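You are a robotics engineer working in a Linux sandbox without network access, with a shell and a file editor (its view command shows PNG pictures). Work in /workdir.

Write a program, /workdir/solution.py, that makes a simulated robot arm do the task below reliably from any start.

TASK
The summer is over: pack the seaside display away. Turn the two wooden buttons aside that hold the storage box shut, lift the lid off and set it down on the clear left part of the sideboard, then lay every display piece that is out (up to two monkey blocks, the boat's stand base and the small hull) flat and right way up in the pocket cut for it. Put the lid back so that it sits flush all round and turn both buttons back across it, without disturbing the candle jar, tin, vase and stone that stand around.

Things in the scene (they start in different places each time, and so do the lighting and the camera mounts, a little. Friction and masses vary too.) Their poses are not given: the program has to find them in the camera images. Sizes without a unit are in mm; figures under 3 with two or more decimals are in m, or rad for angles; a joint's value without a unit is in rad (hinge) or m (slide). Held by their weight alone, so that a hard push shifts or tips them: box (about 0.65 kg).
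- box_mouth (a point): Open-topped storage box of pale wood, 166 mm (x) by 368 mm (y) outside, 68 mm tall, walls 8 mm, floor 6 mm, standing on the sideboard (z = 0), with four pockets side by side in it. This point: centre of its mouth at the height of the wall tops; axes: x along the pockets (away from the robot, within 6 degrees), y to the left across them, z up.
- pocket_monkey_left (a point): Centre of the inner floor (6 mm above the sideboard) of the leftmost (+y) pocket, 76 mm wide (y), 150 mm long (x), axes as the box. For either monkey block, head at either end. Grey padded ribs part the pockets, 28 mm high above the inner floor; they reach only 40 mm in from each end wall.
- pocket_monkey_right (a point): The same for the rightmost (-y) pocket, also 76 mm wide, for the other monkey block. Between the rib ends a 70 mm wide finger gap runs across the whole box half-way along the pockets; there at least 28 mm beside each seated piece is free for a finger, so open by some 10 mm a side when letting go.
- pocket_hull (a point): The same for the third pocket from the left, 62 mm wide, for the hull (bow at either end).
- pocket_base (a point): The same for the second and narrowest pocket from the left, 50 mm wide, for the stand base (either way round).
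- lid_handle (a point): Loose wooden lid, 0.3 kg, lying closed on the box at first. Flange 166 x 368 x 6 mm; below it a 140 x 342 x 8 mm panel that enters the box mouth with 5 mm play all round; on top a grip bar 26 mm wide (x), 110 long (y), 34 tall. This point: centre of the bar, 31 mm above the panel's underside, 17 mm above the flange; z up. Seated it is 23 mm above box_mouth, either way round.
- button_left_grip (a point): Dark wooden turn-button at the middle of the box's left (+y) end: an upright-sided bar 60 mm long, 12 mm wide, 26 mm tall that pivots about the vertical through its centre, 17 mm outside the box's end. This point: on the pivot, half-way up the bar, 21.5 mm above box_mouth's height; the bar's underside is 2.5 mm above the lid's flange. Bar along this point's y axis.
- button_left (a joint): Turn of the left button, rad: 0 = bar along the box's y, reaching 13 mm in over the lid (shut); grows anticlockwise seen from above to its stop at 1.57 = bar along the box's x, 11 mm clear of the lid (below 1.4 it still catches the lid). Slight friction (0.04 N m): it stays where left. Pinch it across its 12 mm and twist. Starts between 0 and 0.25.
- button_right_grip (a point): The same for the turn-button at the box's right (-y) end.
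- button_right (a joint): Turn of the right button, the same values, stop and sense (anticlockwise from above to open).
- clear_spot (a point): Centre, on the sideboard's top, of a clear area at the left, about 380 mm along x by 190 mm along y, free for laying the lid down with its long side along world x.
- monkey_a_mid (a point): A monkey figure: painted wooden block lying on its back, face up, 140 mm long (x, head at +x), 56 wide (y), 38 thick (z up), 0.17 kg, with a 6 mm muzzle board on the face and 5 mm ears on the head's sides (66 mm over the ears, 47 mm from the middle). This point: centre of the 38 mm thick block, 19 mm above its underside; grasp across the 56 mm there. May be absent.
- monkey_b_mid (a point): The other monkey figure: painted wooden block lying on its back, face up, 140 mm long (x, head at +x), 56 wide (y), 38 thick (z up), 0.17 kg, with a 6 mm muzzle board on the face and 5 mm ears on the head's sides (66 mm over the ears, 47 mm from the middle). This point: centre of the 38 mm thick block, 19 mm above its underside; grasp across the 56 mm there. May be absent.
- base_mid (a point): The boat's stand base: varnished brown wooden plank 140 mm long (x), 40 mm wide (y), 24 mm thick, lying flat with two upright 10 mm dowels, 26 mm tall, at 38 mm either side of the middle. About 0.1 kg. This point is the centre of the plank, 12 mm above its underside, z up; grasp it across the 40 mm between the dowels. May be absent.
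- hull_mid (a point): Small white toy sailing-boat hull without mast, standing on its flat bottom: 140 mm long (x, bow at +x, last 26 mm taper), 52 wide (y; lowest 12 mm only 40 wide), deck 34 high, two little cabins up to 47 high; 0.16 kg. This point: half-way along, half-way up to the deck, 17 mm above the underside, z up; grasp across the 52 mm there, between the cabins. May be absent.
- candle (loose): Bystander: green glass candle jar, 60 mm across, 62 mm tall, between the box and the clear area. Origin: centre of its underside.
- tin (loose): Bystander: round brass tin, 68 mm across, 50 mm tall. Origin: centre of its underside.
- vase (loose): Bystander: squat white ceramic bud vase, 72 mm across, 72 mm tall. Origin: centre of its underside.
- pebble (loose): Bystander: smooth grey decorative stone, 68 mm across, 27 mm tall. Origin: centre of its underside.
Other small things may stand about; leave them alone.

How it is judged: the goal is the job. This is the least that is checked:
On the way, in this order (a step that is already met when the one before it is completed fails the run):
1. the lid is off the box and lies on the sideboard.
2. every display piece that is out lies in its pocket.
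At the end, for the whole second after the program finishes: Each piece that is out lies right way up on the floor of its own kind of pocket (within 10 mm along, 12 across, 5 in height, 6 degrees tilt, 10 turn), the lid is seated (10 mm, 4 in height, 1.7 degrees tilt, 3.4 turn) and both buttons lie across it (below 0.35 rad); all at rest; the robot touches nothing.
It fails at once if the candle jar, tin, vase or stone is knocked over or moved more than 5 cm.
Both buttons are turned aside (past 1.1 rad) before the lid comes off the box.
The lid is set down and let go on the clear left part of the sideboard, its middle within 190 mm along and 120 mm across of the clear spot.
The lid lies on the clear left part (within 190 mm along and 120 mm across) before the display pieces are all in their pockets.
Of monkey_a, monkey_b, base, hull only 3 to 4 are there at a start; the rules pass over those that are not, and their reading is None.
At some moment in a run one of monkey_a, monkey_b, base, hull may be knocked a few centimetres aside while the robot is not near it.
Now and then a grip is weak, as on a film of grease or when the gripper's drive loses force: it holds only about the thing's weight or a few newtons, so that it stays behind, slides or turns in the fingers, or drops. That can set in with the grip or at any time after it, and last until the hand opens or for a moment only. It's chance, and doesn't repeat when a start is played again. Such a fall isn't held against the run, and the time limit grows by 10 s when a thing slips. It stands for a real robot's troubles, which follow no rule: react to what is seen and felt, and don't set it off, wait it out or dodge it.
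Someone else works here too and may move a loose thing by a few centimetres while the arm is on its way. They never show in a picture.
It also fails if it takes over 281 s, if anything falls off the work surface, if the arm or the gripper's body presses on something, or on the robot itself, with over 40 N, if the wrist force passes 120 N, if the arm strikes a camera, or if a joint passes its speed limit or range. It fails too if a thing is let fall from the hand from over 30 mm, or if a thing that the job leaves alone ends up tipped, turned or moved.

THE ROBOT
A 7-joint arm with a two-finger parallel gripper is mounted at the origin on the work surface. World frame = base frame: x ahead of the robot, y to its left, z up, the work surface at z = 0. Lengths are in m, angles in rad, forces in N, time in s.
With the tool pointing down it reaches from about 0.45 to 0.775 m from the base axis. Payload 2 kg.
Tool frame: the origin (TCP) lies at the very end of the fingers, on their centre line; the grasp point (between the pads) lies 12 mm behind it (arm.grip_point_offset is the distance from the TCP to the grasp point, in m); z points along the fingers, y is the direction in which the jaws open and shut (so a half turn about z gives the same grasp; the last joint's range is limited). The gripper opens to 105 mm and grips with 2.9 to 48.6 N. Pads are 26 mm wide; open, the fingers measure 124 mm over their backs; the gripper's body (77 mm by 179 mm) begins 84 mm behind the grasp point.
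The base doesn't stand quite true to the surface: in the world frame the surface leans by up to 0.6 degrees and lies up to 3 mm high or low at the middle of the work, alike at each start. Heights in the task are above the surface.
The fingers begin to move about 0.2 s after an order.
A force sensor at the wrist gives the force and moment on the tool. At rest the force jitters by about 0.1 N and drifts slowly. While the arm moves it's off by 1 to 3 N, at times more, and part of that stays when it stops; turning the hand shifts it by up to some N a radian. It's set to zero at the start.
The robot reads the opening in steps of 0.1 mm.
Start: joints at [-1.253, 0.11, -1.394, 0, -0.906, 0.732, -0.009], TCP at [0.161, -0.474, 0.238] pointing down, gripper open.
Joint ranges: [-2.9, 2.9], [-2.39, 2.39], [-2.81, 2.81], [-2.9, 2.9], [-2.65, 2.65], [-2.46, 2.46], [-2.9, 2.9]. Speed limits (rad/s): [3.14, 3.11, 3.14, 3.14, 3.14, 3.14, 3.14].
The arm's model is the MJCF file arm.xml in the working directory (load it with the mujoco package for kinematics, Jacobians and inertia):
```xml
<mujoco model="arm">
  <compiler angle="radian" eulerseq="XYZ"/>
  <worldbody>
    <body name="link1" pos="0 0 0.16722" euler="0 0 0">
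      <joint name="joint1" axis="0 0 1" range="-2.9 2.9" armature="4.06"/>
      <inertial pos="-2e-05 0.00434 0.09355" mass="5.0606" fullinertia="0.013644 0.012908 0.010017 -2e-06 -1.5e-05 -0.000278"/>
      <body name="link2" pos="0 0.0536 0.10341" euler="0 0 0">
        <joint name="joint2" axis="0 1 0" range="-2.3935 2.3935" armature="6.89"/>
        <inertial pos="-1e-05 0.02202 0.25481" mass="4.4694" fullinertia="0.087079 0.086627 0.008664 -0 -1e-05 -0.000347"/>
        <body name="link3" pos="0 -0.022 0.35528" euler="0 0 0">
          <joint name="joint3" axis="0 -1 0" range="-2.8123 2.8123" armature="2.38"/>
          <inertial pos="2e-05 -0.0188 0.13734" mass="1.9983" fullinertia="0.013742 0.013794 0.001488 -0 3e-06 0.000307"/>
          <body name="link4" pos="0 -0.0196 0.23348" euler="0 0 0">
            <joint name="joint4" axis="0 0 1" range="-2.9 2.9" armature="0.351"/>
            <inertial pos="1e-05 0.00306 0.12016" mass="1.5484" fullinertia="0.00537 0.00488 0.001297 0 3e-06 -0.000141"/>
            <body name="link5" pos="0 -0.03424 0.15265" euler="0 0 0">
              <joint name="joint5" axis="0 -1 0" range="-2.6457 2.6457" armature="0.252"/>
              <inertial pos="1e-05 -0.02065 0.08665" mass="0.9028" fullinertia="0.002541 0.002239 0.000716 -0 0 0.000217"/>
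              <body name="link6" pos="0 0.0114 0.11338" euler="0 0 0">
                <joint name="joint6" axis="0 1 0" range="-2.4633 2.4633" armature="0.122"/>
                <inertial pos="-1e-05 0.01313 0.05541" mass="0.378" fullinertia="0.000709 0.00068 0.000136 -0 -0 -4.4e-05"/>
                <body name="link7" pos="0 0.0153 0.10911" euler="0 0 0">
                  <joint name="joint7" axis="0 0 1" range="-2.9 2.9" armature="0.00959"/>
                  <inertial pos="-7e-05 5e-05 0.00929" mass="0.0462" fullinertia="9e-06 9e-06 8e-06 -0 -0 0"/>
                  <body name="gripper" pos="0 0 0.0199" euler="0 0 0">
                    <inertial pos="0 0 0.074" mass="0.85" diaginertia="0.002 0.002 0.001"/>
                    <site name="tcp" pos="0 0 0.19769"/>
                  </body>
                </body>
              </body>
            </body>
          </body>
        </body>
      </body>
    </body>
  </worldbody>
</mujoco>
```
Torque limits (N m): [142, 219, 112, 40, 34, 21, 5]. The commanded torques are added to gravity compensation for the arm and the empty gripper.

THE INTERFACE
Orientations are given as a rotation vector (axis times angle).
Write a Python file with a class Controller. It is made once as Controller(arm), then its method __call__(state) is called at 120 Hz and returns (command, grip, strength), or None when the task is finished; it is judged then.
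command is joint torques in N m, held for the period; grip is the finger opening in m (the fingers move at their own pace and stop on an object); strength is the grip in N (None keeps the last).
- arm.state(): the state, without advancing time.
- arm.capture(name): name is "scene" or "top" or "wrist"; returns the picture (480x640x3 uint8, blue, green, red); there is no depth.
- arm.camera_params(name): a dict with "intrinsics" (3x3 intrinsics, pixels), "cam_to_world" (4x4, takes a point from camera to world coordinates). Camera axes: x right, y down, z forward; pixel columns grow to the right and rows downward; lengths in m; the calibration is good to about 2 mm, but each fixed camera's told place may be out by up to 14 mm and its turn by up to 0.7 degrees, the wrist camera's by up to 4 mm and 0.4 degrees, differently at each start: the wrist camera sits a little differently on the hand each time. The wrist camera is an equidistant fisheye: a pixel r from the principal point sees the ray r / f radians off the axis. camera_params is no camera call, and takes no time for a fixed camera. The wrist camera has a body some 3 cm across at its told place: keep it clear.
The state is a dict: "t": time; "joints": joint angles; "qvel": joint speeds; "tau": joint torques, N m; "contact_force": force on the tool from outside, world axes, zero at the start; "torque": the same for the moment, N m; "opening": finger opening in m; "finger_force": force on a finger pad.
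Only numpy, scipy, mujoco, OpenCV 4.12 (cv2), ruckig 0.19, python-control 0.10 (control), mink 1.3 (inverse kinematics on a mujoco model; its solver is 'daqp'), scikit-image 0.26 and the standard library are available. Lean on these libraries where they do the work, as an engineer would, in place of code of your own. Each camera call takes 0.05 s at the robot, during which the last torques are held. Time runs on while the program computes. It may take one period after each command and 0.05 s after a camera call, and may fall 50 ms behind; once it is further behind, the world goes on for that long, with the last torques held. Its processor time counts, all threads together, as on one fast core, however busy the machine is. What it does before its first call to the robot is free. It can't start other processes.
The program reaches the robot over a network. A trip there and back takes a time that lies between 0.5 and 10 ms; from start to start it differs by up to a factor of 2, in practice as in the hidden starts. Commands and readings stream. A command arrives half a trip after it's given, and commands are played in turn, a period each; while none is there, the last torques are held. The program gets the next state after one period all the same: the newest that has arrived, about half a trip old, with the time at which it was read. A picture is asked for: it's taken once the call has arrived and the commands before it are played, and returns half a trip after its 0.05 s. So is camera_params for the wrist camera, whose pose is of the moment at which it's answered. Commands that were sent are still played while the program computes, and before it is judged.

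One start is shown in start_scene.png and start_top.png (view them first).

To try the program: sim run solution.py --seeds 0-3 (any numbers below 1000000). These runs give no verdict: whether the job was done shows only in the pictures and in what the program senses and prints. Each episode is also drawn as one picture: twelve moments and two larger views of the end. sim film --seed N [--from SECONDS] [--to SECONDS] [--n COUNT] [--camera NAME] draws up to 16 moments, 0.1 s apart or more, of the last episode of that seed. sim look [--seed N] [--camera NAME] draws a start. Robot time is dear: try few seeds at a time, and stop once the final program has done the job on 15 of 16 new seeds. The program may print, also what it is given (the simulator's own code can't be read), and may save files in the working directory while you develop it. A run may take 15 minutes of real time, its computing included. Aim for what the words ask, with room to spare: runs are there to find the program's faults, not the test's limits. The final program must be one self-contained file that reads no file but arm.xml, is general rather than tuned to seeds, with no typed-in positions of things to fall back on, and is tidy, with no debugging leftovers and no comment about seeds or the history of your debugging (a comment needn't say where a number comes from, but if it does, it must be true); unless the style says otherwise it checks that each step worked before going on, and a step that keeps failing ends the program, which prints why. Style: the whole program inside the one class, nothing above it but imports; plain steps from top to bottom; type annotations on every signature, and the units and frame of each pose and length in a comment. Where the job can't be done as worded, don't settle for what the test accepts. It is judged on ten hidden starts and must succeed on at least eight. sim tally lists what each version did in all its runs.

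```bash
cd /workdir; ls -la; cat arm.xml | head -60; sim --help; nproc; python -V
```

View /workdir/start_scene.png

View /workdir/start_top.png

```text
total 876
drwxr-xr-x  3 agent agent   4096 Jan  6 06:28 .
drwxr-xr-x 23 root  root    4096 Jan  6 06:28 ..
-rw-r--r--  1 agent agent   2399 Jan  1  1970 arm.xml
drwxr-xr-x  2 agent agent   4096 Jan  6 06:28 pics
-rw-r--r--  1 agent agent 443368 Jan  1  1970 start_scene.png
-rw-r--r--  1 agent agent 433009 Jan  1  1970 start_top.png
<mujoco model="arm">
  <compiler angle="radian" eulerseq="XYZ"/>
  <worldbody>
    <body name="link1" pos="0 0 0.16722" euler="0 0 0">
      <joint name="joint1" axis="0 0 1" range="-2.9 2.9" armature="4.06"/>
      <inertial pos="-2e-05 0.00434 0.09355" mass="5.0606" fullinertia="0.013644 0.012908 0.010017 -2e-06 -1.5e-05 -0.000278"/>
      <body name="link2" pos="0 0.0536 0.10341" euler="0 0 0">
        <joint name="joint2" axis="0 1 0" range="-2.3935 2.3935" armature="6.89"/>
        <inertial pos="-1e-05 0.02202 0.25481" mass="4.4694" fullinertia="0.087079 0.086627 0.008664 -0 -1e-05 -0.000347"/>
        <body name="link3" pos="0 -0.022 0.35528" euler="0 0 0">
          <joint name="joint3" axis="0 -1 0" range="-2.8123 2.8123" armature="2.38"/>
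          <inertial pos="2e-05 -0.0188 0.13734" mass="1.9983" fullinertia="0.013742 0.013794 0.001488 -0 3e-06 0.000307"/>
          <body name="link4" pos="0 -0.0196 0.23348" euler="0 0 0">
            <joint name="joint4" axis="0 0 1" range="-2.9 2.9" armature="0.351"/>
            <inertial pos="1e-05 0.00306 0.12016" mass="1.5484" fullinertia="0.00537 0.00488 0.001297 0 3e-06 -0.000141"/>
            <body name="link5" pos="0 -0.03424 0.15265" euler="0 0 0">
              <joint name="joint5" axis="0 -1 0" range="-2.6457 2.6457" armature="0.252"/>
              <inertial pos="1e-05 -0.02065 0.08665" mass="0.9028" fullinertia="0.002541 0.002239 0.000716 -0 0 0.000217"/>
              <body name="link6" pos="0 0.0114 0.11338" euler="0 0 0">
                <joint name="joint6" axis="0 1 0" range="-2.4633 2.4633" armature="0.122"/>
                <inertial pos="-1e-05 0.01313 0.05541" mass="0.378" fullinertia="0.000709 0.00068 0.000136 -0 -0 -4.4e-05"/>
                <body name="link7" pos="0 0.0153 0.10911" euler="0 0 0">
                  <joint name="joint7" axis="0 0 1" range="-2.9 2.9" armature="0.00959"/>
                  <inertial pos="-7e-05 5e-05 0.00929" mass="0.0462" fullinertia="9e-06 9e-06 8e-06 -0 -0 0"/>
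                  <body name="gripper" pos="0 0 0.0199" euler="0 0 0">
                    <inertial pos="0 0 0.074" mass="0.85" diaginertia="0.002 0.002 0.001"/>
                    <site name="tcp" pos="0 0 0.19769"/>
                  </body>
                </body>
              </body>
            </body>
          </body>
        </body>
      </body>
    </body>
  </worldbody>
</mujoco>usage: sim [-h] {run,look,film,tally} ...

positional arguments:
  {run,look,film,tally}

options:
  -h, --help            show this help message and exit
4
Python 3.13.15
```

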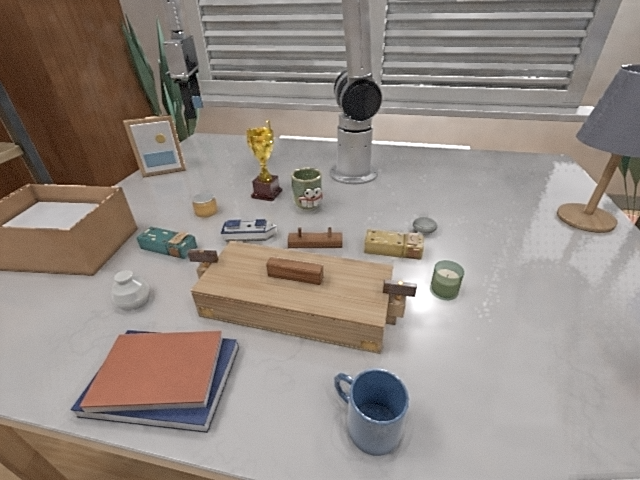

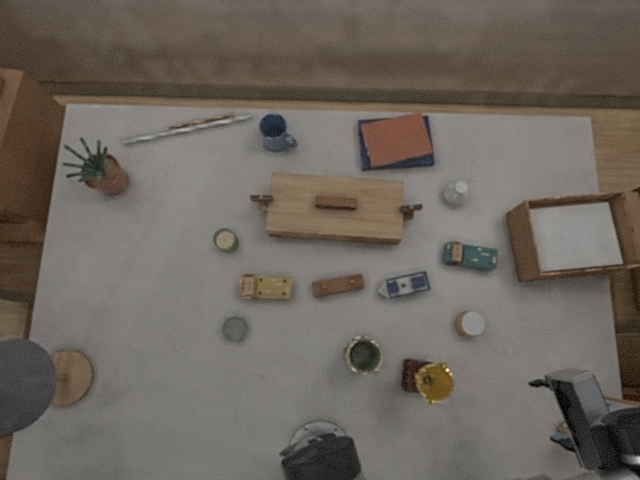

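```bash
cd /workdir; for c in run look film tally; do sim $c --help; done; ls pics; for s in 1 2 3 4 5 6; do sim look --seed $s --camera top; done; ls pics
```

```text
usage: sim run [-h] [--seeds SEEDS] [--film] program

positional arguments:
  program

options:
  -h, --help     show this help message and exit
  --seeds SEEDS
  --film
usage: sim look [-h] [--seed SEED] [--camera CAMERA]

options:
  -h, --help       show this help message and exit
  --seed SEED
  --camera CAMERA
usage: sim film [-h] [--seed SEED] [--from START] [--to STOP] [--n N]
                [--camera CAMERA]

options:
  -h, --help       show this help message and exit
  --seed SEED
  --from START
  --to STOP
  --n N
  --camera CAMERA
usage: sim tally [-h] [program]

positional arguments:
  program

options:
  -h, --help  show this help message and exit
picture: /workdir/pics/look_1.png
picture: /workdir/pics/look_2.png
picture: /workdir/pics/look_3.png
picture: /workdir/pics/look_4.png
picture: /workdir/pics/look_5.png
picture: /workdir/pics/look_6.png
look_1.png
look_2.png
look_3.png
look_4.png
look_5.png
look_6.png
```

```bash
cd /workdir; for s in 7 8 9; do sim look --seed $s --camera top; done; python -c "
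import cv2,numpy as np
ims=[cv2.imread(f'pics/look_{s}.png') for s in range(1,10)]
print(ims[0].shape)
cv2.imwrite('m.png',np.vstack([np.hstack(ims[i*3:i*3+3]) for i in range(3)]))"
```

View /workdir/m.png

```text
picture: /workdir/pics/look_7.png
picture: /workdir/pics/look_8.png
picture: /workdir/pics/look_9.png
(480, 640, 3)
```

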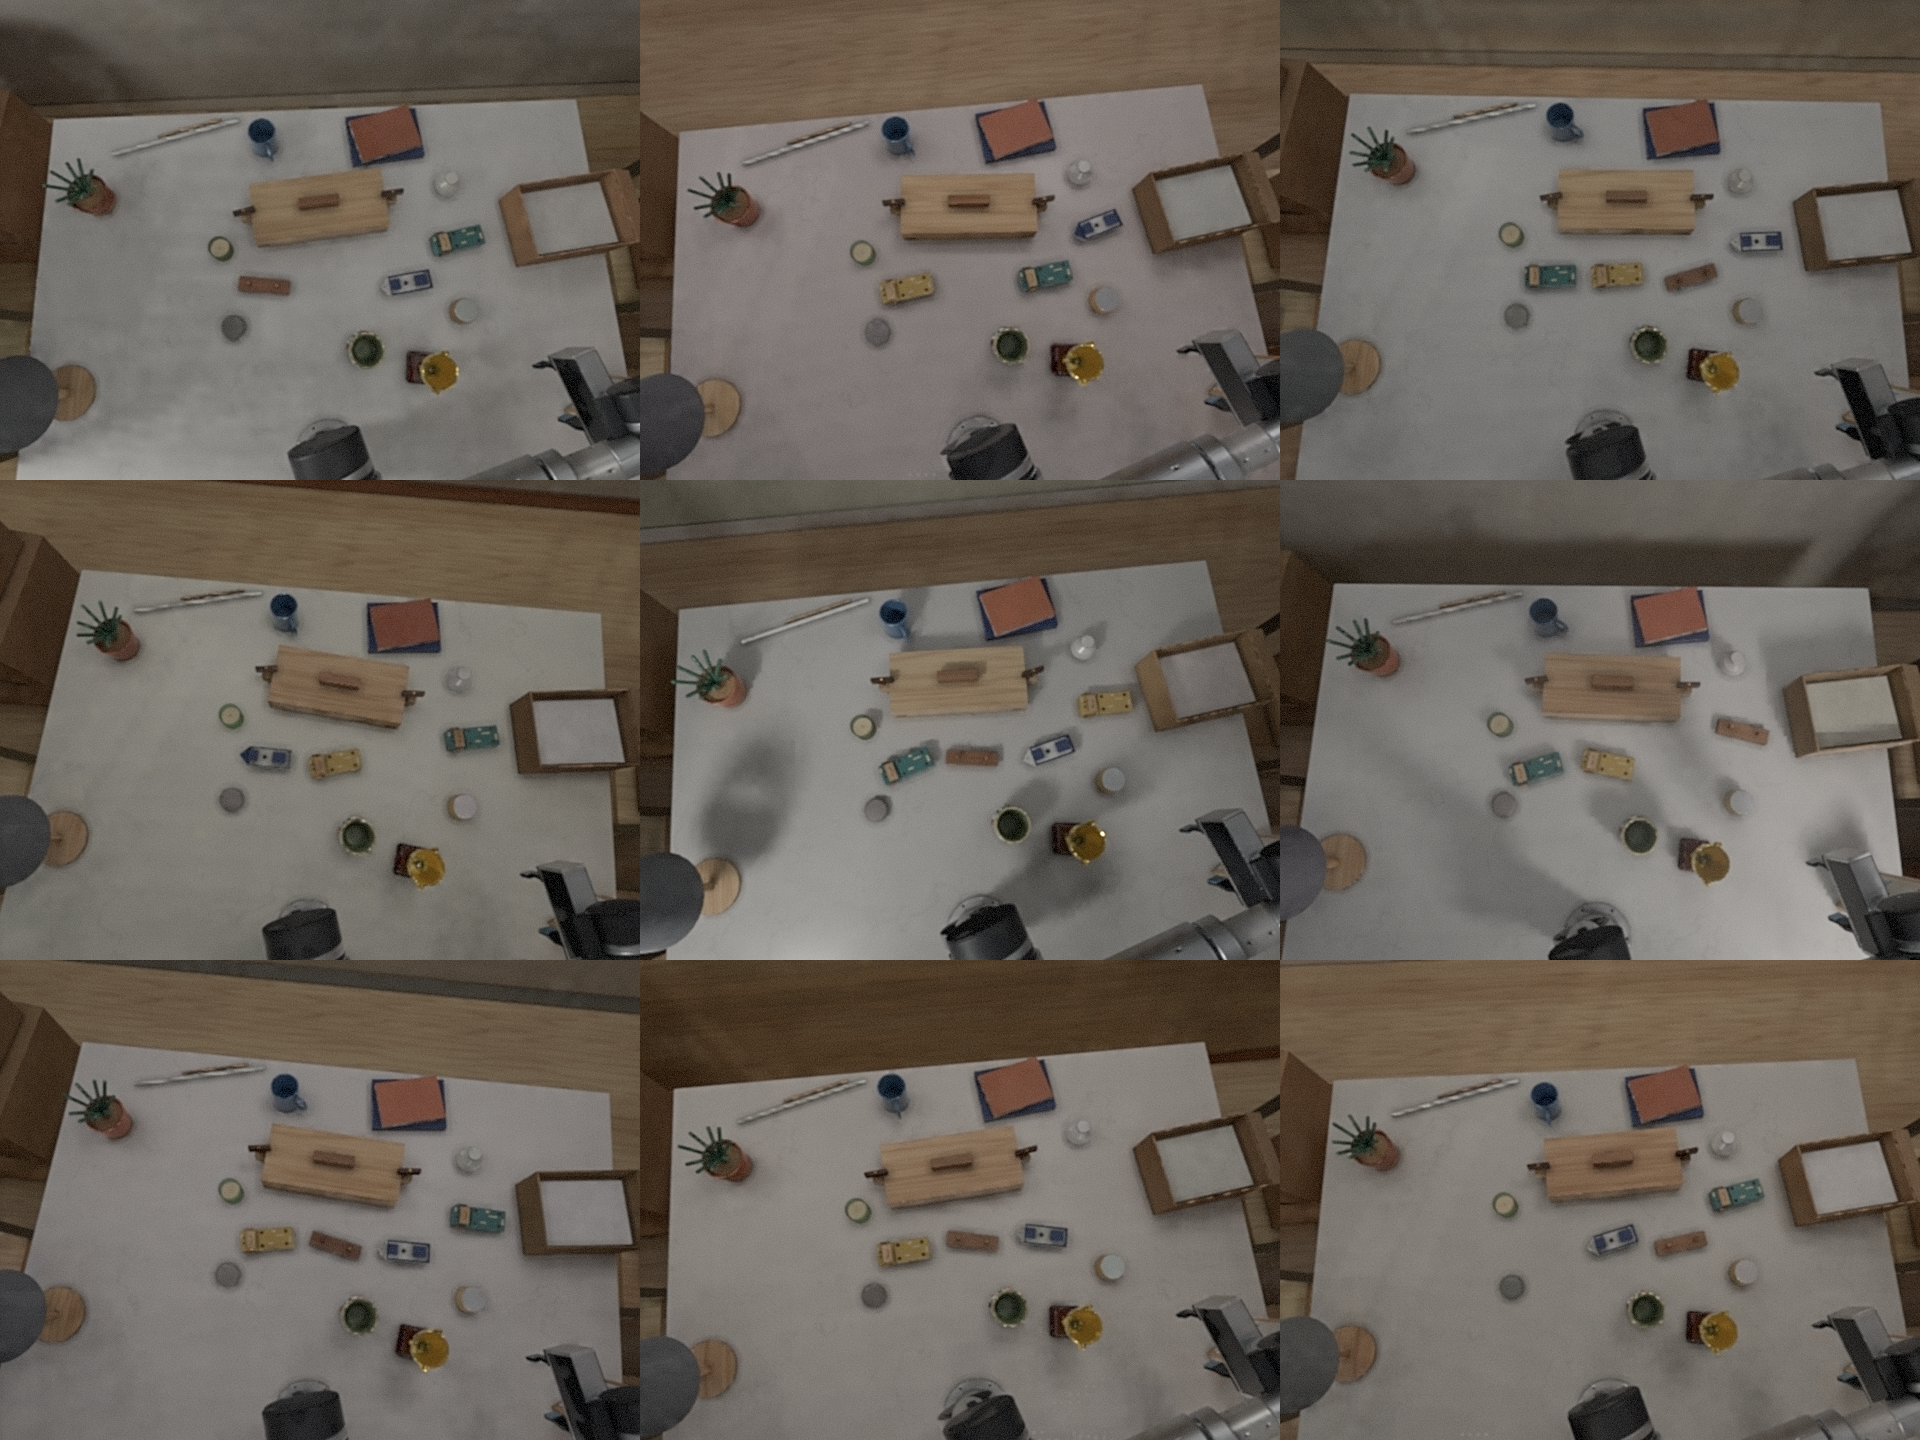

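```bash
cd /workdir; mkdir -p dev data; cat > dev/p0.py <<'E'
import numpy as np, cv2, mujoco, pickle
class Controller:
    def __init__(s, arm):
        s.arm=arm; s.n=0
        np.set_printoptions(precision=4,suppress=True,linewidth=150)
        print([a for a in dir(arm) if not a.startswith('_')], arm.grip_point_offset)
        print(arm.state())
        d={}
        for c in ('scene','top','wrist'):
            p=arm.camera_params(c); print(c,p); d[c]=(p,arm.capture(c))
            cv2.imwrite(f'data/p0_{c}.png',d[c][1])
        st=arm.state(); print(st)
        m=mujoco.MjModel.from_xml_path('arm.xml'); dd=mujoco.MjData(m); dd.qpos[:]=st['joints']; mujoco.mj_forward(m,dd)
        T=np.eye(4); T[:3,:3]=dd.site_xmat[0].reshape(3,3); T[:3,3]=dd.site_xpos[0]
        print(T); print(np.linalg.inv(T)@d['wrist'][0]['cam_to_world'])
    def __call__(s,st):
        s.n+=1
        if s.n<6: print(st['t'],st['joints'],st['qvel'],st['tau'])
        if s.n>10: return None
        return np.zeros(7),0.1,None
E
sim run dev/p0.py --seeds 0
```

```text
seed 0: ran (1.54 s)
  peaks (forces smoothed over 0.04 s; joint_speed as a share of its limit): {'wrist_N': 0.03, 'joint_speed': 0.0}
  printed:
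    ['IKError', 'camera_params', 'capture', 'grip_point_offset', 'state'] 0.0115
    {'t': 0.0, 'joints': array([-1.2529,  0.1106, -1.3945,  0.0001, -0.9061,  0.7317, -0.0089]), 'qvel': array([-0.0031, -0.0013, -0.0026, -0.0001,  0.0015,  0.0048,  0.0005]), 'tau': array([  0.0619, -21.1459,  17.5978,  -0.5295,   1.4592,  -0.0033,   0.0146]), 'contact_force': array([0., 0., 0.]), 'torque': array([-0.0023, -0.0015, -0.0035]), 'finger_force': 0.0, 'opening': 0.105228}
    scene {'intrinsics': array([[345.4155,   0.    , 320.0746],
           [  0.    , 345.4155, 239.6996],
           [  0.    ,   0.    ,   1.    ]]), 'cam_to_world': array([[-0.2174,  0.5648, -0.7961,  1.1468],
           [ 0.976 ,  0.1339, -0.1716,  0.1406],
           [ 0.0096, -0.8143, -0.5803,  0.5407],
           [ 0.    ,  0.    ,  0.    ,  1.    ]])}
    top {'intrinsics': array([[441.0721,   0.    , 322.2472],
           [  0.    , 441.0721, 245.5796],
           [  0.    ,   0.    ,   1.    ]]), 'cam_to_world': array([[-0.0308, -0.9775,  0.2087,  0.2949],
           [-0.9995,  0.0299, -0.0073, -0.0021],
           [ 0.0009, -0.2088, -0.978 ,  1.2004],
           [ 0.    ,  0.    ,  0.    ,  1.    ]])}
    wrist {'intrinsics': array([[372.1824,   0.    , 314.841 ],
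           [  0.    , 372.1824, 240.132 ],
           [  0.    ,   0.    ,   1.    ]]), 'cam_to_world': array([[-0.9469, -0.3127, -0.0754,  0.1788],
           [-0.3216,  0.9201,  0.2237, -0.5408],
           [-0.0006,  0.2361, -0.9717,  0.4151],
           [ 0.    ,  0.    ,  0.    ,  1.    ]])}
    {'t': 0.1583, 'joints': array([-1.2529,  0.1107, -1.3945,  0.0001, -0.9061,  0.7317, -0.0089]), 'qvel': array([ 0.0006,  0.0003,  0.0019,  0.0006, -0.0011, -0.0012,  0.002 ]), 'tau': array([  0.0677, -21.3175,  17.7668,  -0.5308,   1.4585,   0.0091,   0.0227]), 'contact_force': array([-0.1121,  0.074 , -0.0818]), 'torque': array([-0.003 , -0.0017,  0.0007]), 'finger_force': 0.0, 'opening': 0.105228}
    [[-0.321   0.9471 -0.0003  0.1605]
     [ 0.9471  0.321   0.0014 -0.4733]
     [ 0.0014  0.0001 -1.      0.2379]
     [ 0.      0.      0.      1.    ]]
    [[-0.0006  0.9721  0.2347 -0.0696]
     [-1.     -0.0007  0.0003 -0.0043]
     [ 0.0005 -0.2347  0.9721 -0.1773]
     [ 0.      0.      0.      1.    ]]
    0.1583 [-1.2529  0.1107 -1.3945  0.0001 -0.9061  0.7317 -0.0089] [ 0.0006  0.0003  0.0019  0.0006 -0.0011 -0.0012  0.002 ] [  0.0677 -21.3175  17.7668  -0.5308   1.4585   0.0091   0.0227]
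    0.1667 [-1.2529  0.1107 -1.3946  0.0001 -0.9061  0.7317 -0.0089] [ 0.0001 -0.0027 -0.002  -0.0001 -0.0014  0.0011  0.0006] [  0.0719 -21.2838  17.7566  -0.5289   1.4727  -0.0012   0.0022]
    0.175 [-1.2529  0.1107 -1.3946  0.0001 -0.9061  0.7317 -0.0089] [ 0.0001 -0.0018 -0.0016 -0.0009  0.0008  0.0004  0.0006] [  0.0586 -21.2875  17.7473  -0.5312   1.4583   0.0006  -0.0073]
    0.1833 [-1.2529  0.1106 -1.3945  0.0001 -0.9061  0.7317 -0.0089] [ 0.0022 -0.0004 -0.0001  0.0042  0.0025  0.0009  0.0024] [  0.0863 -21.2731  17.756   -0.5256   1.4535  -0.0022  -0.0064]
    0.1917 [-1.2529  0.1106 -1.3945  0.0001 -0.9061  0.7317 -0.0089] [ 0.0011 -0.0027 -0.0004 -0.0001 -0.0029 -0.0017 -0.0012] [  0.0717 -21.2938  17.7785  -0.554    1.4704  -0.0132  -0.0082]
seed 0 drawn, picture: /workdir/pics/film_1_0.png
1 run
```

```bash
cd /workdir; cat > dev/geo.py <<'E'
import numpy as np
K=np.array([[441.07,0,322.25],[0,441.07,245.58],[0,0,1]])
T=np.array([[-0.0308, -0.9775,  0.2087,  0.2949],[-0.9995,  0.0299, -0.0073, -0.0021],[ 0.0009, -0.2088, -0.978 ,  1.2004]])
def bp(u,v,z):
    d=T[:,:3]@np.linalg.solve(K,[u,v,1]); return T[:,3]+d*(z-T[2,3])/d[2]
for n,a in dict(handle=(336,202,.108),btnL=(262,198,.1),btnR=(411,208,.1),mk=(266,287,.038),base=(338,285,.024),hull=(405,285,.034),mk2=(470,256,.038),candle=(226,239,.06),pebble=(235,328,.02),tin=(472,323,.05),vase=(458,190,.07),trophyb=(415,375,.03),mug=(363,355,.09),plant=(110,178,.03),lamp=(66,378,.01),sail=(190,128,0),bluemug=(274,126,.09),carton=(510,215,.12),carton2=(520,280,.12),tl=(66,104,0),tr=(590,117,0)).items(): print(n,bp(*a).round(3))
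for z in (.1,.15,.2,.25): print(bp(435,383,z))
E
python dev/geo.py; python - <<'E'
import mink,inspect
print(inspect.signature(mink.solve_ik)); print(inspect.signature(mink.FrameTask.__init__)); print(inspect.signature(mink.PostureTask.__init__))
E
```

View /workdir/data/p0_wrist.png

```text
handle [ 0.642 -0.049  0.108]
btnL [0.661 0.143 0.1  ]
btnR [ 0.622 -0.244  0.1  ]
mk [0.436 0.141 0.038]
base [ 0.437 -0.05   0.024]
hull [ 0.43  -0.227  0.034]
mk2 [ 0.502 -0.406  0.038]
candle [0.564 0.244 0.06 ]
pebble [0.332 0.225 0.02 ]
tin [ 0.325 -0.389  0.05 ]
vase [ 0.678 -0.381  0.07 ]
trophyb [ 0.2   -0.237  0.03 ]
mug [ 0.255 -0.102  0.09 ]
plant [0.757 0.578 0.03 ]
lamp [0.218 0.664 0.01 ]
sail [0.917 0.368 0.   ]
bluemug [0.87  0.111 0.09 ]
carton [ 0.59 -0.49  0.12]
carton2 [ 0.424 -0.495  0.12 ]
tl [1.007 0.74  0.   ]
tr [ 0.917 -0.818  0.   ]
[ 0.18544945 -0.26958025  0.1       ]
[ 0.19042267 -0.25742648  0.15      ]
[ 0.19539589 -0.24527271  0.2       ]
[ 0.2003691  -0.23311893  0.25      ]
(configuration: mink.configuration.Configuration, tasks: Sequence[mink.tasks.task.BaseTask], dt: float, solver: str, damping: float = 1e-12, safety_break: bool = False, limits: Optional[Sequence[mink.limits.limit.Limit]] = None, constraints: Optional[Sequence[mink.tasks.task.Task]] = None, **kwargs) -> numpy.ndarray
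(self, frame_name: 'str | int', frame_type: 'str', position_cost: 'npt.ArrayLike', orientation_cost: 'npt.ArrayLike', gain: 'float' = 1.0, lm_damping: 'float' = 0.0)
(self, model: 'mujoco.MjModel', cost: 'npt.ArrayLike', gain: 'float' = 1.0, lm_damping: 'float' = 0.0)
```

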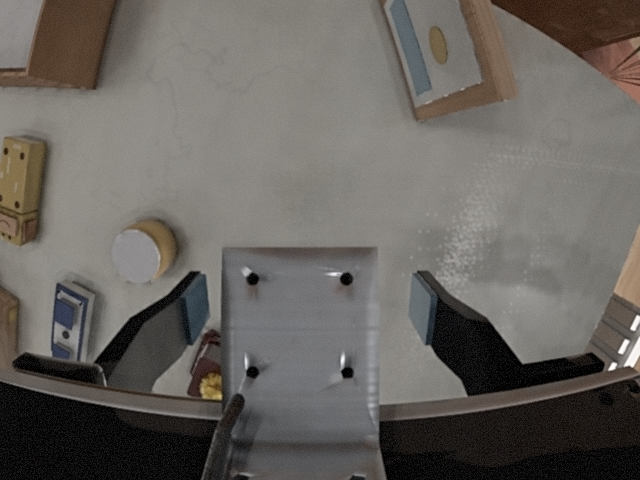

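```bash
cd /workdir; cat > dev/base.py <<'E'
import numpy as np, cv2, mujoco, pickle, mink, ruckig, time
from scipy.spatial.transform import Rotation as Rot
class Base:
    DT=1/120
    def __init__(s, arm):
        s.arm=arm
        np.set_printoptions(precision=4,suppress=True,linewidth=150)
        s.m=mujoco.MjModel.from_xml_path('arm.xml'); s.d=mujoco.MjData(s.m); s.m.opt.gravity[:]=0
        s.cfg=mink.Configuration(s.m)
        s.ft=mink.FrameTask('tcp','site',1.0,0.5)
        s.pt=mink.PostureTask(s.m,np.array([0,1,1,5,1,1,0])*1e-3)
        s.otg=ruckig.Ruckig(6,s.DT); s.inp=ruckig.InputParameter(6); s.out=ruckig.OutputParameter(6)
        s.inp.synchronization=ruckig.Synchronization.Phase
        s.st=arm.state(); q=s.st['joints']
        s.cfg.update(q); s.pt.set_target(q)
        T=s.fk(q); s.ref=np.r_[T[:3,3],np.arctan2(-T[1,0],-T[0,0]),0,0]
        s.inp.current_position=s.ref.tolist()
        s.q=q.copy(); s.qd=np.zeros(7); s.I=np.zeros(7); s.grip=0.105; s.strength=30; s.log=[]; s.shots=[]; s.hold=False
        for _ in range(5): s.q=s.ik()
        s.job=s.run()
    def fk(s,q):
        s.d.qpos[:]=q; mujoco.mj_kinematics(s.m,s.d)
        T=np.eye(4); T[:3,:3]=s.d.site_xmat[0].reshape(3,3); T[:3,3]=s.d.site_xpos[0]; return T
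    def ik(s):
        T=np.eye(4); T[:3,3]=s.ref[:3]
        T[:3,:3]=(Rot.from_rotvec([*s.ref[4:],0])*Rot.from_euler('z',s.ref[3])).as_matrix()@np.diag([-1,1,-1.])
        s.ft.set_target(mink.SE3.from_matrix(T))
        for _ in range(2):
            s.cfg.integrate_inplace(mink.solve_ik(s.cfg,[s.ft,s.pt],1.0,'daqp',limits=[]),1.0)
        return s.cfg.q.copy()
    def __call__(s,st):
        s.st=st
        try: next(s.job)
        except StopIteration:
            pickle.dump(dict(log=s.log,shots=s.shots),open(f'data/{s.NAME}_{int(time.time()*1000)%10**8}.pkl','wb')); return None
        q=s.ik(); qd=(q-s.q)/s.DT; qdd=(qd-s.qd)/s.DT; 
        e=s.q-s.qd*s.DT-st['joints']; ed=s.qd-st['qvel']
        s.q,s.qd=q,qd
        s.d.qpos[:]=st['joints']; s.d.qvel[:]=qd; mujoco.mj_forward(s.m,s.d)
        M=np.zeros((7,7)); mujoco.mj_fullM(s.m,s.d,M) if False else None
        w=22
        a=np.zeros(7); mujoco.mj_mulM(s.m,s.d,a,w*w*e)
        s.I+=a*s.DT*5
        b=np.zeros(7); mujoco.mj_mulM(s.m,s.d,b,qdd+1.6*w*ed)
        tau=a+b+s.I+s.d.qfrc_bias
        if s.hold: tau=s.I.copy()
        s.log.append(np.r_[st['t'],q,qd,st['joints'],st['qvel'],tau,s.I,st['contact_force'],st['torque'],st['opening'],st['finger_force'],s.ref,st['tau']])
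        return tau,s.grip,s.strength
    def wait(s,t):
        for _ in range(int(t/s.DT)): yield
    def move(s,p,v=0.3):
        s.inp.target_position=list(p)+[0]*(6-len(p))
        s.inp.max_velocity=[v]*3+[1.5,.6,.6]; s.inp.max_acceleration=[1.]*3+[4,2,2]; s.inp.max_jerk=[8.]*3+[30,15,15]
        while True:
            r=s.otg.update(s.inp,s.out); s.out.pass_to_input(s.inp); s.ref=np.array(s.out.new_position); yield
            if r==ruckig.Result.Finished: return
    def shot(s,name='wrist'):
        yield from s.wait(0.4)
        s.hold=True; yield; yield
        q0=s.st['joints']
        im=s.arm.capture(name); p=s.arm.camera_params(name); st=s.arm.state()
        s.shots.append(dict(name=name,im=im,p=p,q0=q0,q=st['joints'],T=s.fk(st['joints']),ref=s.ref.copy()))
        s.hold=False; yield
E
cat dev/base.py > dev/p1.py; cat >> dev/p1.py <<'E'
class Controller(Base):
    NAME='p1'
    def run(s):
        print(s.ref)
        yield from s.shot('top'); yield from s.shot('scene')
        yield from s.move([s.ref[0],s.ref[1],0.30,s.ref[3]])
        yield from s.move([0.42,-0.36,0.30,-0.6]); yield from s.shot()
        for p in ([.56,-.04,.26,0],[.62,-.14,.26,1.57],[.62,.04,.26,-1.57],[.58,-.04,.18,0],[.58,.15,.15,0],[.44,.14,.16,0],[.44,.09,.14,1.57],[.44,-.1,.14,1.57],[.44,-.28,.14,1.57],[.5,-.36,.16,-1.57],[.45,.42,.25,0]):
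            if p[1]==.42: yield from s.move([.5,-.36,.25,-1.57])
            yield from s.move(p); yield from s.shot()
        yield from s.shot('top'); yield from s.shot('scene')
        s.hold=True; q=s.st['joints']; yield from s.wait(1.); print('drift',s.st['joints']-q); s.I[:]=0; yield from s.wait(1.); print('drift',s.st['joints']-q)
        s.grip=0; yield from s.wait(2.); s.grip=.1;  yield from s.wait(2.)
E
sim run dev/p1.py --seeds 0; ls data
```

```text
seed 0: stopped at 30.51 s: joint 5 passed its speed limit (30.51 s)
  peaks (forces smoothed over 0.04 s; joint_speed as a share of its limit): {'wrist_N': 33.3, 'joint_speed': 1.12}
  printed:
    [ 0.1605 -0.4733  0.2379 -1.244   0.      0.    ]
    drift [-0.0073 -0.0112  0.0137 -0.      0.      0.      0.    ]
seed 0 drawn, picture: /workdir/pics/film_2_0.png
1 run
p0_scene.png
p0_top.png
p0_wrist.png
```

```bash
cd /workdir; sed -i 's/        s.I+=a\*s.DT\*5/        if not s.hold: s.I+=a*s.DT*5/' dev/base.py dev/p1.py; sim run dev/p1.py --seeds 0; cat > dev/an.py <<'E'
import pickle,glob,sys,numpy as np,cv2,os
np.set_printoptions(precision=4,suppress=True,linewidth=170)
f=max(glob.glob('data/p1_*.pkl'),key=os.path.getmtime); D=pickle.load(open(f,'rb'))
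L=np.array(D['log']); print(L.shape)
for s in D['shots']:
    if s['name']=='wrist': print(s['ref'][:4],(s['T'][:3,3]-s['ref'][:3])*1e3,(s['q']-s['q0'])*1e3,(np.linalg.inv(s['T'])@s['p']['cam_to_world'])[:3,3],s['q'])
ims=[s['im'] for s in D['shots'] if s['name']=='wrist']
cv2.imwrite('m.png',np.vstack([np.hstack(ims[i*3:i*3+3]) for i in range(4)]))
E
python dev/an.py; python -c "import matplotlib"
```

View /workdir/m.png

```text
seed 0: ran (36.26 s, 0.15 s of it while the program computed)
  peaks (forces smoothed over 0.04 s; joint_speed as a share of its limit): {'wrist_N': 1.27, 'joint_speed': 0.6}
  printed:
    [ 0.1605 -0.4733  0.2379 -1.244   0.      0.    ]
    drift [-0.  0. -0. -0.  0.  0.  0.]
    drift [ 0.  0. -0. -0. -0.  0.  0.]
seed 0 drawn, picture: /workdir/pics/film_3_0.png
1 run
(4076, 64)
[ 0.42 -0.36  0.3  -0.6 ] [0.4656 0.4478 0.1644] [ 0.0041 -0.0082 -0.0002 -0.0506  0.0006  0.0203  0.0517] [-0.0696 -0.0043 -0.1773] [-0.7156  0.2476 -1.1091  0.0001 -0.8825  0.9029 -0.1206]
[ 0.56 -0.04  0.26 -0.  ] [0.0055 0.655  0.012 ] [-0.0261 -0.0182 -0.0216  0.0412 -0.0612  0.2073 -0.031 ] [-0.0696 -0.0043 -0.1773] [-0.0781  0.2688 -1.1735  0.0001 -0.8622  0.8376 -0.0765]
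[ 0.62 -0.14  0.26  1.57] [ 0.0046 -0.0963  0.1202] [ 0.0344  0.0173  0.0031  0.0409 -0.0274 -0.0013  0.0125] [-0.0696 -0.0043 -0.1773] [-0.2293  0.474  -0.9276  0.0001 -0.7791  0.9611 -1.8291]
[ 0.62  0.04  0.26 -1.57] [ 0.145   0.2076 -0.1054] [-0.0347 -0.0468 -0.0174  0.0289  0.0454  0.0125 -0.0306] [-0.0696 -0.0043 -0.1773] [ 0.0575  0.4326 -0.9792  0.0001 -0.7991  0.9298  1.6575]
[ 0.58 -0.04  0.18 -0.  ] [-1.0613 -0.047  -0.446 ] [ 0.0274  0.0127  0.0158  0.0198 -0.0158 -0.006   0.0221] [-0.0696 -0.0043 -0.1773] [-0.0768  0.3442 -1.2627  0.0001 -0.8099  0.7268 -0.1054]
[0.58 0.15 0.15 0.  ] [ 1.3452  0.9865 -0.0977] [ 0.0323  0.0003  0.0321 -0.0539  0.0186  0.0353  0.0552] [-0.0696 -0.0043 -0.1773] [ 0.2466  0.4076 -1.2513  0.0001 -0.7756  0.7025  0.2569]
[0.44 0.14 0.16 0.  ] [-0.396   0.029  -0.3766] [-0.0315  0.0136  0.0019 -0.0005 -0.032   0.0671 -0.0006] [-0.0696 -0.0043 -0.1773] [ 0.2986  0.0438 -1.642   0.0001 -0.8776  0.5774  0.3014]
[0.44 0.09 0.14 1.57] [ 0.0329 -0.0394 -0.0046] [-0.0376 -0.01   -0.0414  0.0355 -0.0282 -0.008   0.0029] [-0.0696 -0.0043 -0.1773] [ 0.1916  0.0267 -1.7051  0.0001 -0.8683  0.5412 -1.4076]
[ 0.44 -0.1   0.14  1.57] [ 1.6603 -0.9977 -0.098 ] [ 0.0261  0.0302 -0.0206 -0.0071 -0.0382  0.0837  0.0485] [-0.0696 -0.0043 -0.1773] [-0.2347  0.0325 -1.6994  0.0001 -0.8683  0.5354 -1.82  ]
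[ 0.44 -0.28  0.14  1.57] [-0.1555 -0.4954  0.1298] [ 0.0054 -0.0063 -0.01    0.0393  0.0306 -0.025  -0.0296] [-0.0696 -0.0043 -0.1773] [-0.5763  0.215  -1.505   0.0001 -0.8199  0.6021 -2.1582]
[ 0.5  -0.36  0.16 -1.57] [ 0.056  -0.0091  0.0756] [ 0.0058  0.0209  0.0076  0.029   0.0142 -0.0267  0.0306] [-0.0696 -0.0043 -0.1773] [-0.6313  0.4468 -1.1789  0.0001 -0.7677  0.7484  0.9661]
[ 0.45  0.42  0.25 -0.  ] [-0.2672  0.419   0.2493] [ 0.0008 -0.0031  0.0199 -0.027  -0.0127 -0.0095  0.0098] [-0.0696 -0.0043 -0.1773] [ 0.7445  0.4179 -1.0183  0.     -0.8024  0.9037  0.7384]
```

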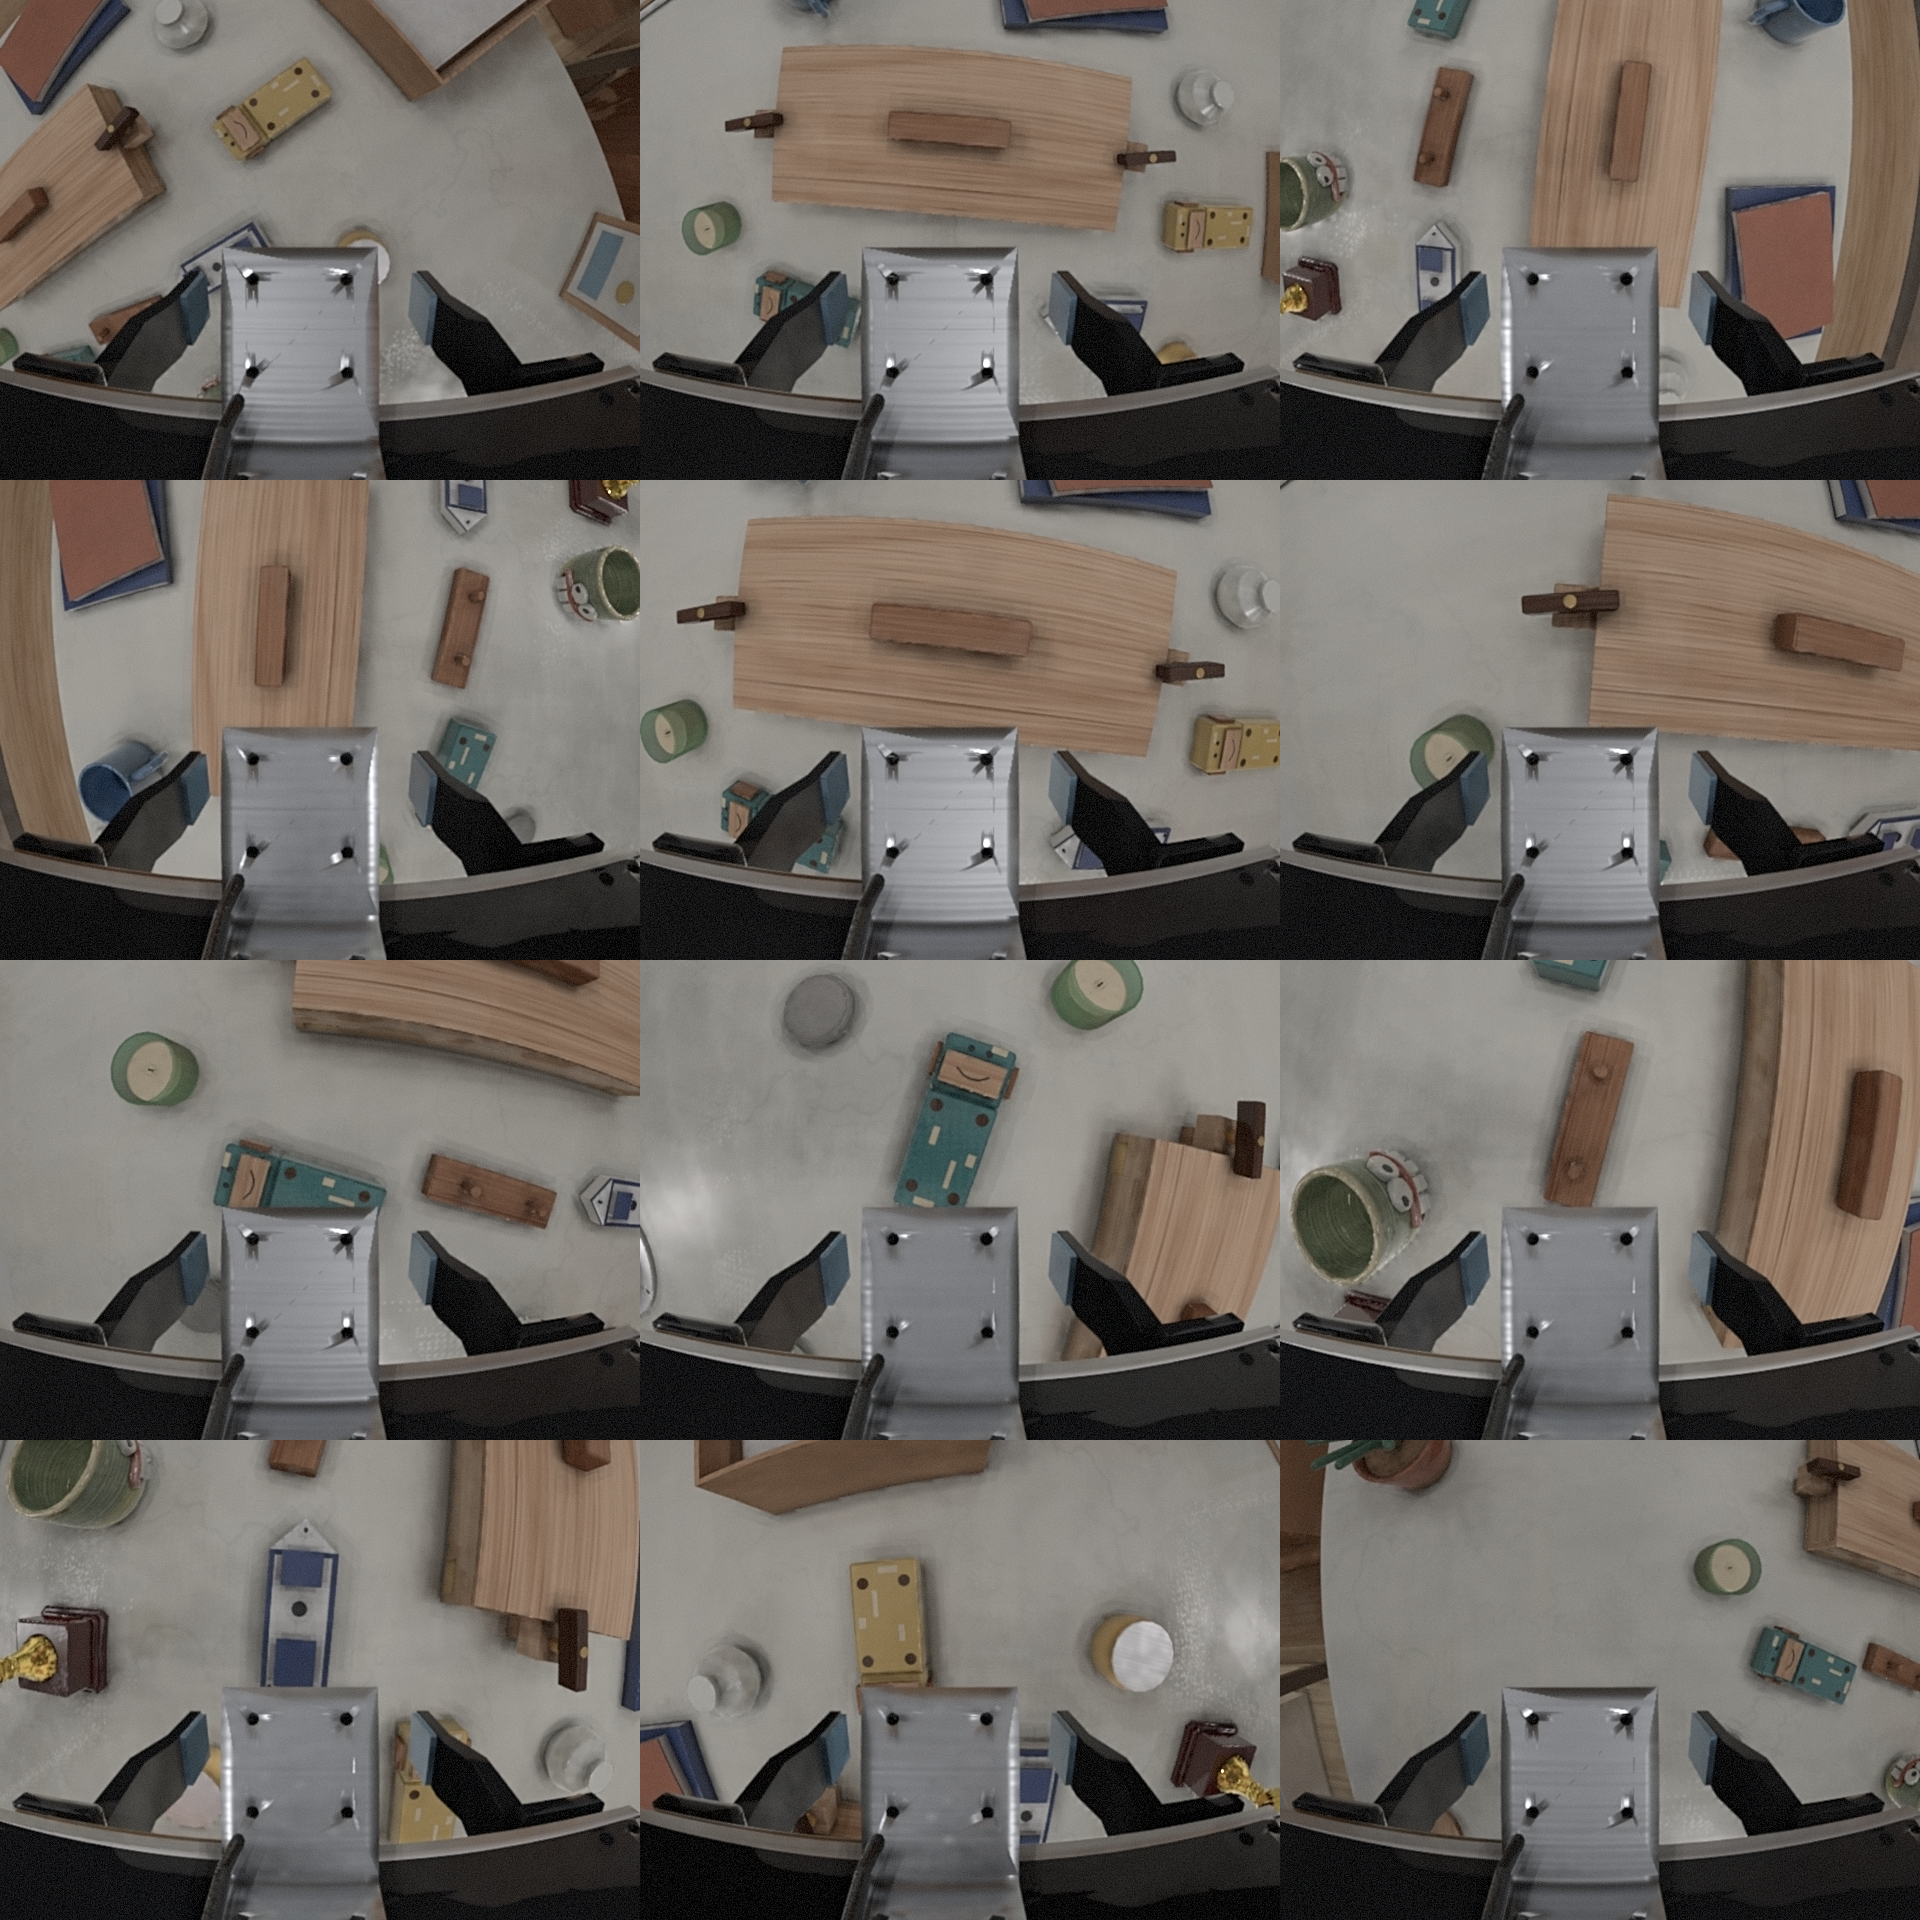

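```bash
cd /workdir; cat > dev/an2.py <<'E'
import pickle,glob,sys,numpy as np,cv2,os,mujoco
import matplotlib; matplotlib.use('Agg'); import matplotlib.pyplot as plt
f=max(glob.glob(f'data/{sys.argv[1]}_*.pkl'),key=os.path.getmtime); D=pickle.load(open(f,'rb'))
L=np.array(D['log']); t=L[:,0]; qr=L[:,1:8]; qdr=L[:,8:15]; q=L[:,15:22]; qd=L[:,22:29]; tau=L[:,29:36]; I=L[:,36:43]
m=mujoco.MjModel.from_xml_path('arm.xml'); m.opt.gravity[:]=0; d=mujoco.MjData(m)
qdd=np.gradient(qdr,1/120,axis=0); res=[]
from scipy.ndimage import gaussian_filter1d as g
qdd=np.gradient(g(qd,3,axis=0),1/120,axis=0)
for i in range(len(t)):
    d.qpos[:]=q[i]; d.qvel[:]=qd[i]; d.qacc[:]=qdd[i]; mujoco.mj_inverse(m,d); res.append(d.qfrc_inverse.copy())
res=np.roll(g(tau,3,axis=0),2,axis=0)-np.array(res)
fig,ax=plt.subplots(8,2,figsize=(20,20),gridspec_kw=dict(width_ratios=[3,1]))
for j in range(7):
    ax[j,0].plot(t,(np.roll(qr,2,axis=0)-q)[:,j]*1e3); ax[j,0].plot(t,qdr[:,j]*5); ax[j,0].grid(); ax[j,1].plot(qd[:,j],res[:,j],'.',ms=2); ax[j,1].grid()
ax[7,0].plot(t,L[:,49]*100); ax[7,0].plot(t,L[:,43:46]);ax[7,0].plot(t,L[:,50]/10); ax[7,0].grid()
plt.tight_layout(); plt.savefig('m.png',dpi=80)
E
python dev/an2.py p1
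```

View /workdir/m.png

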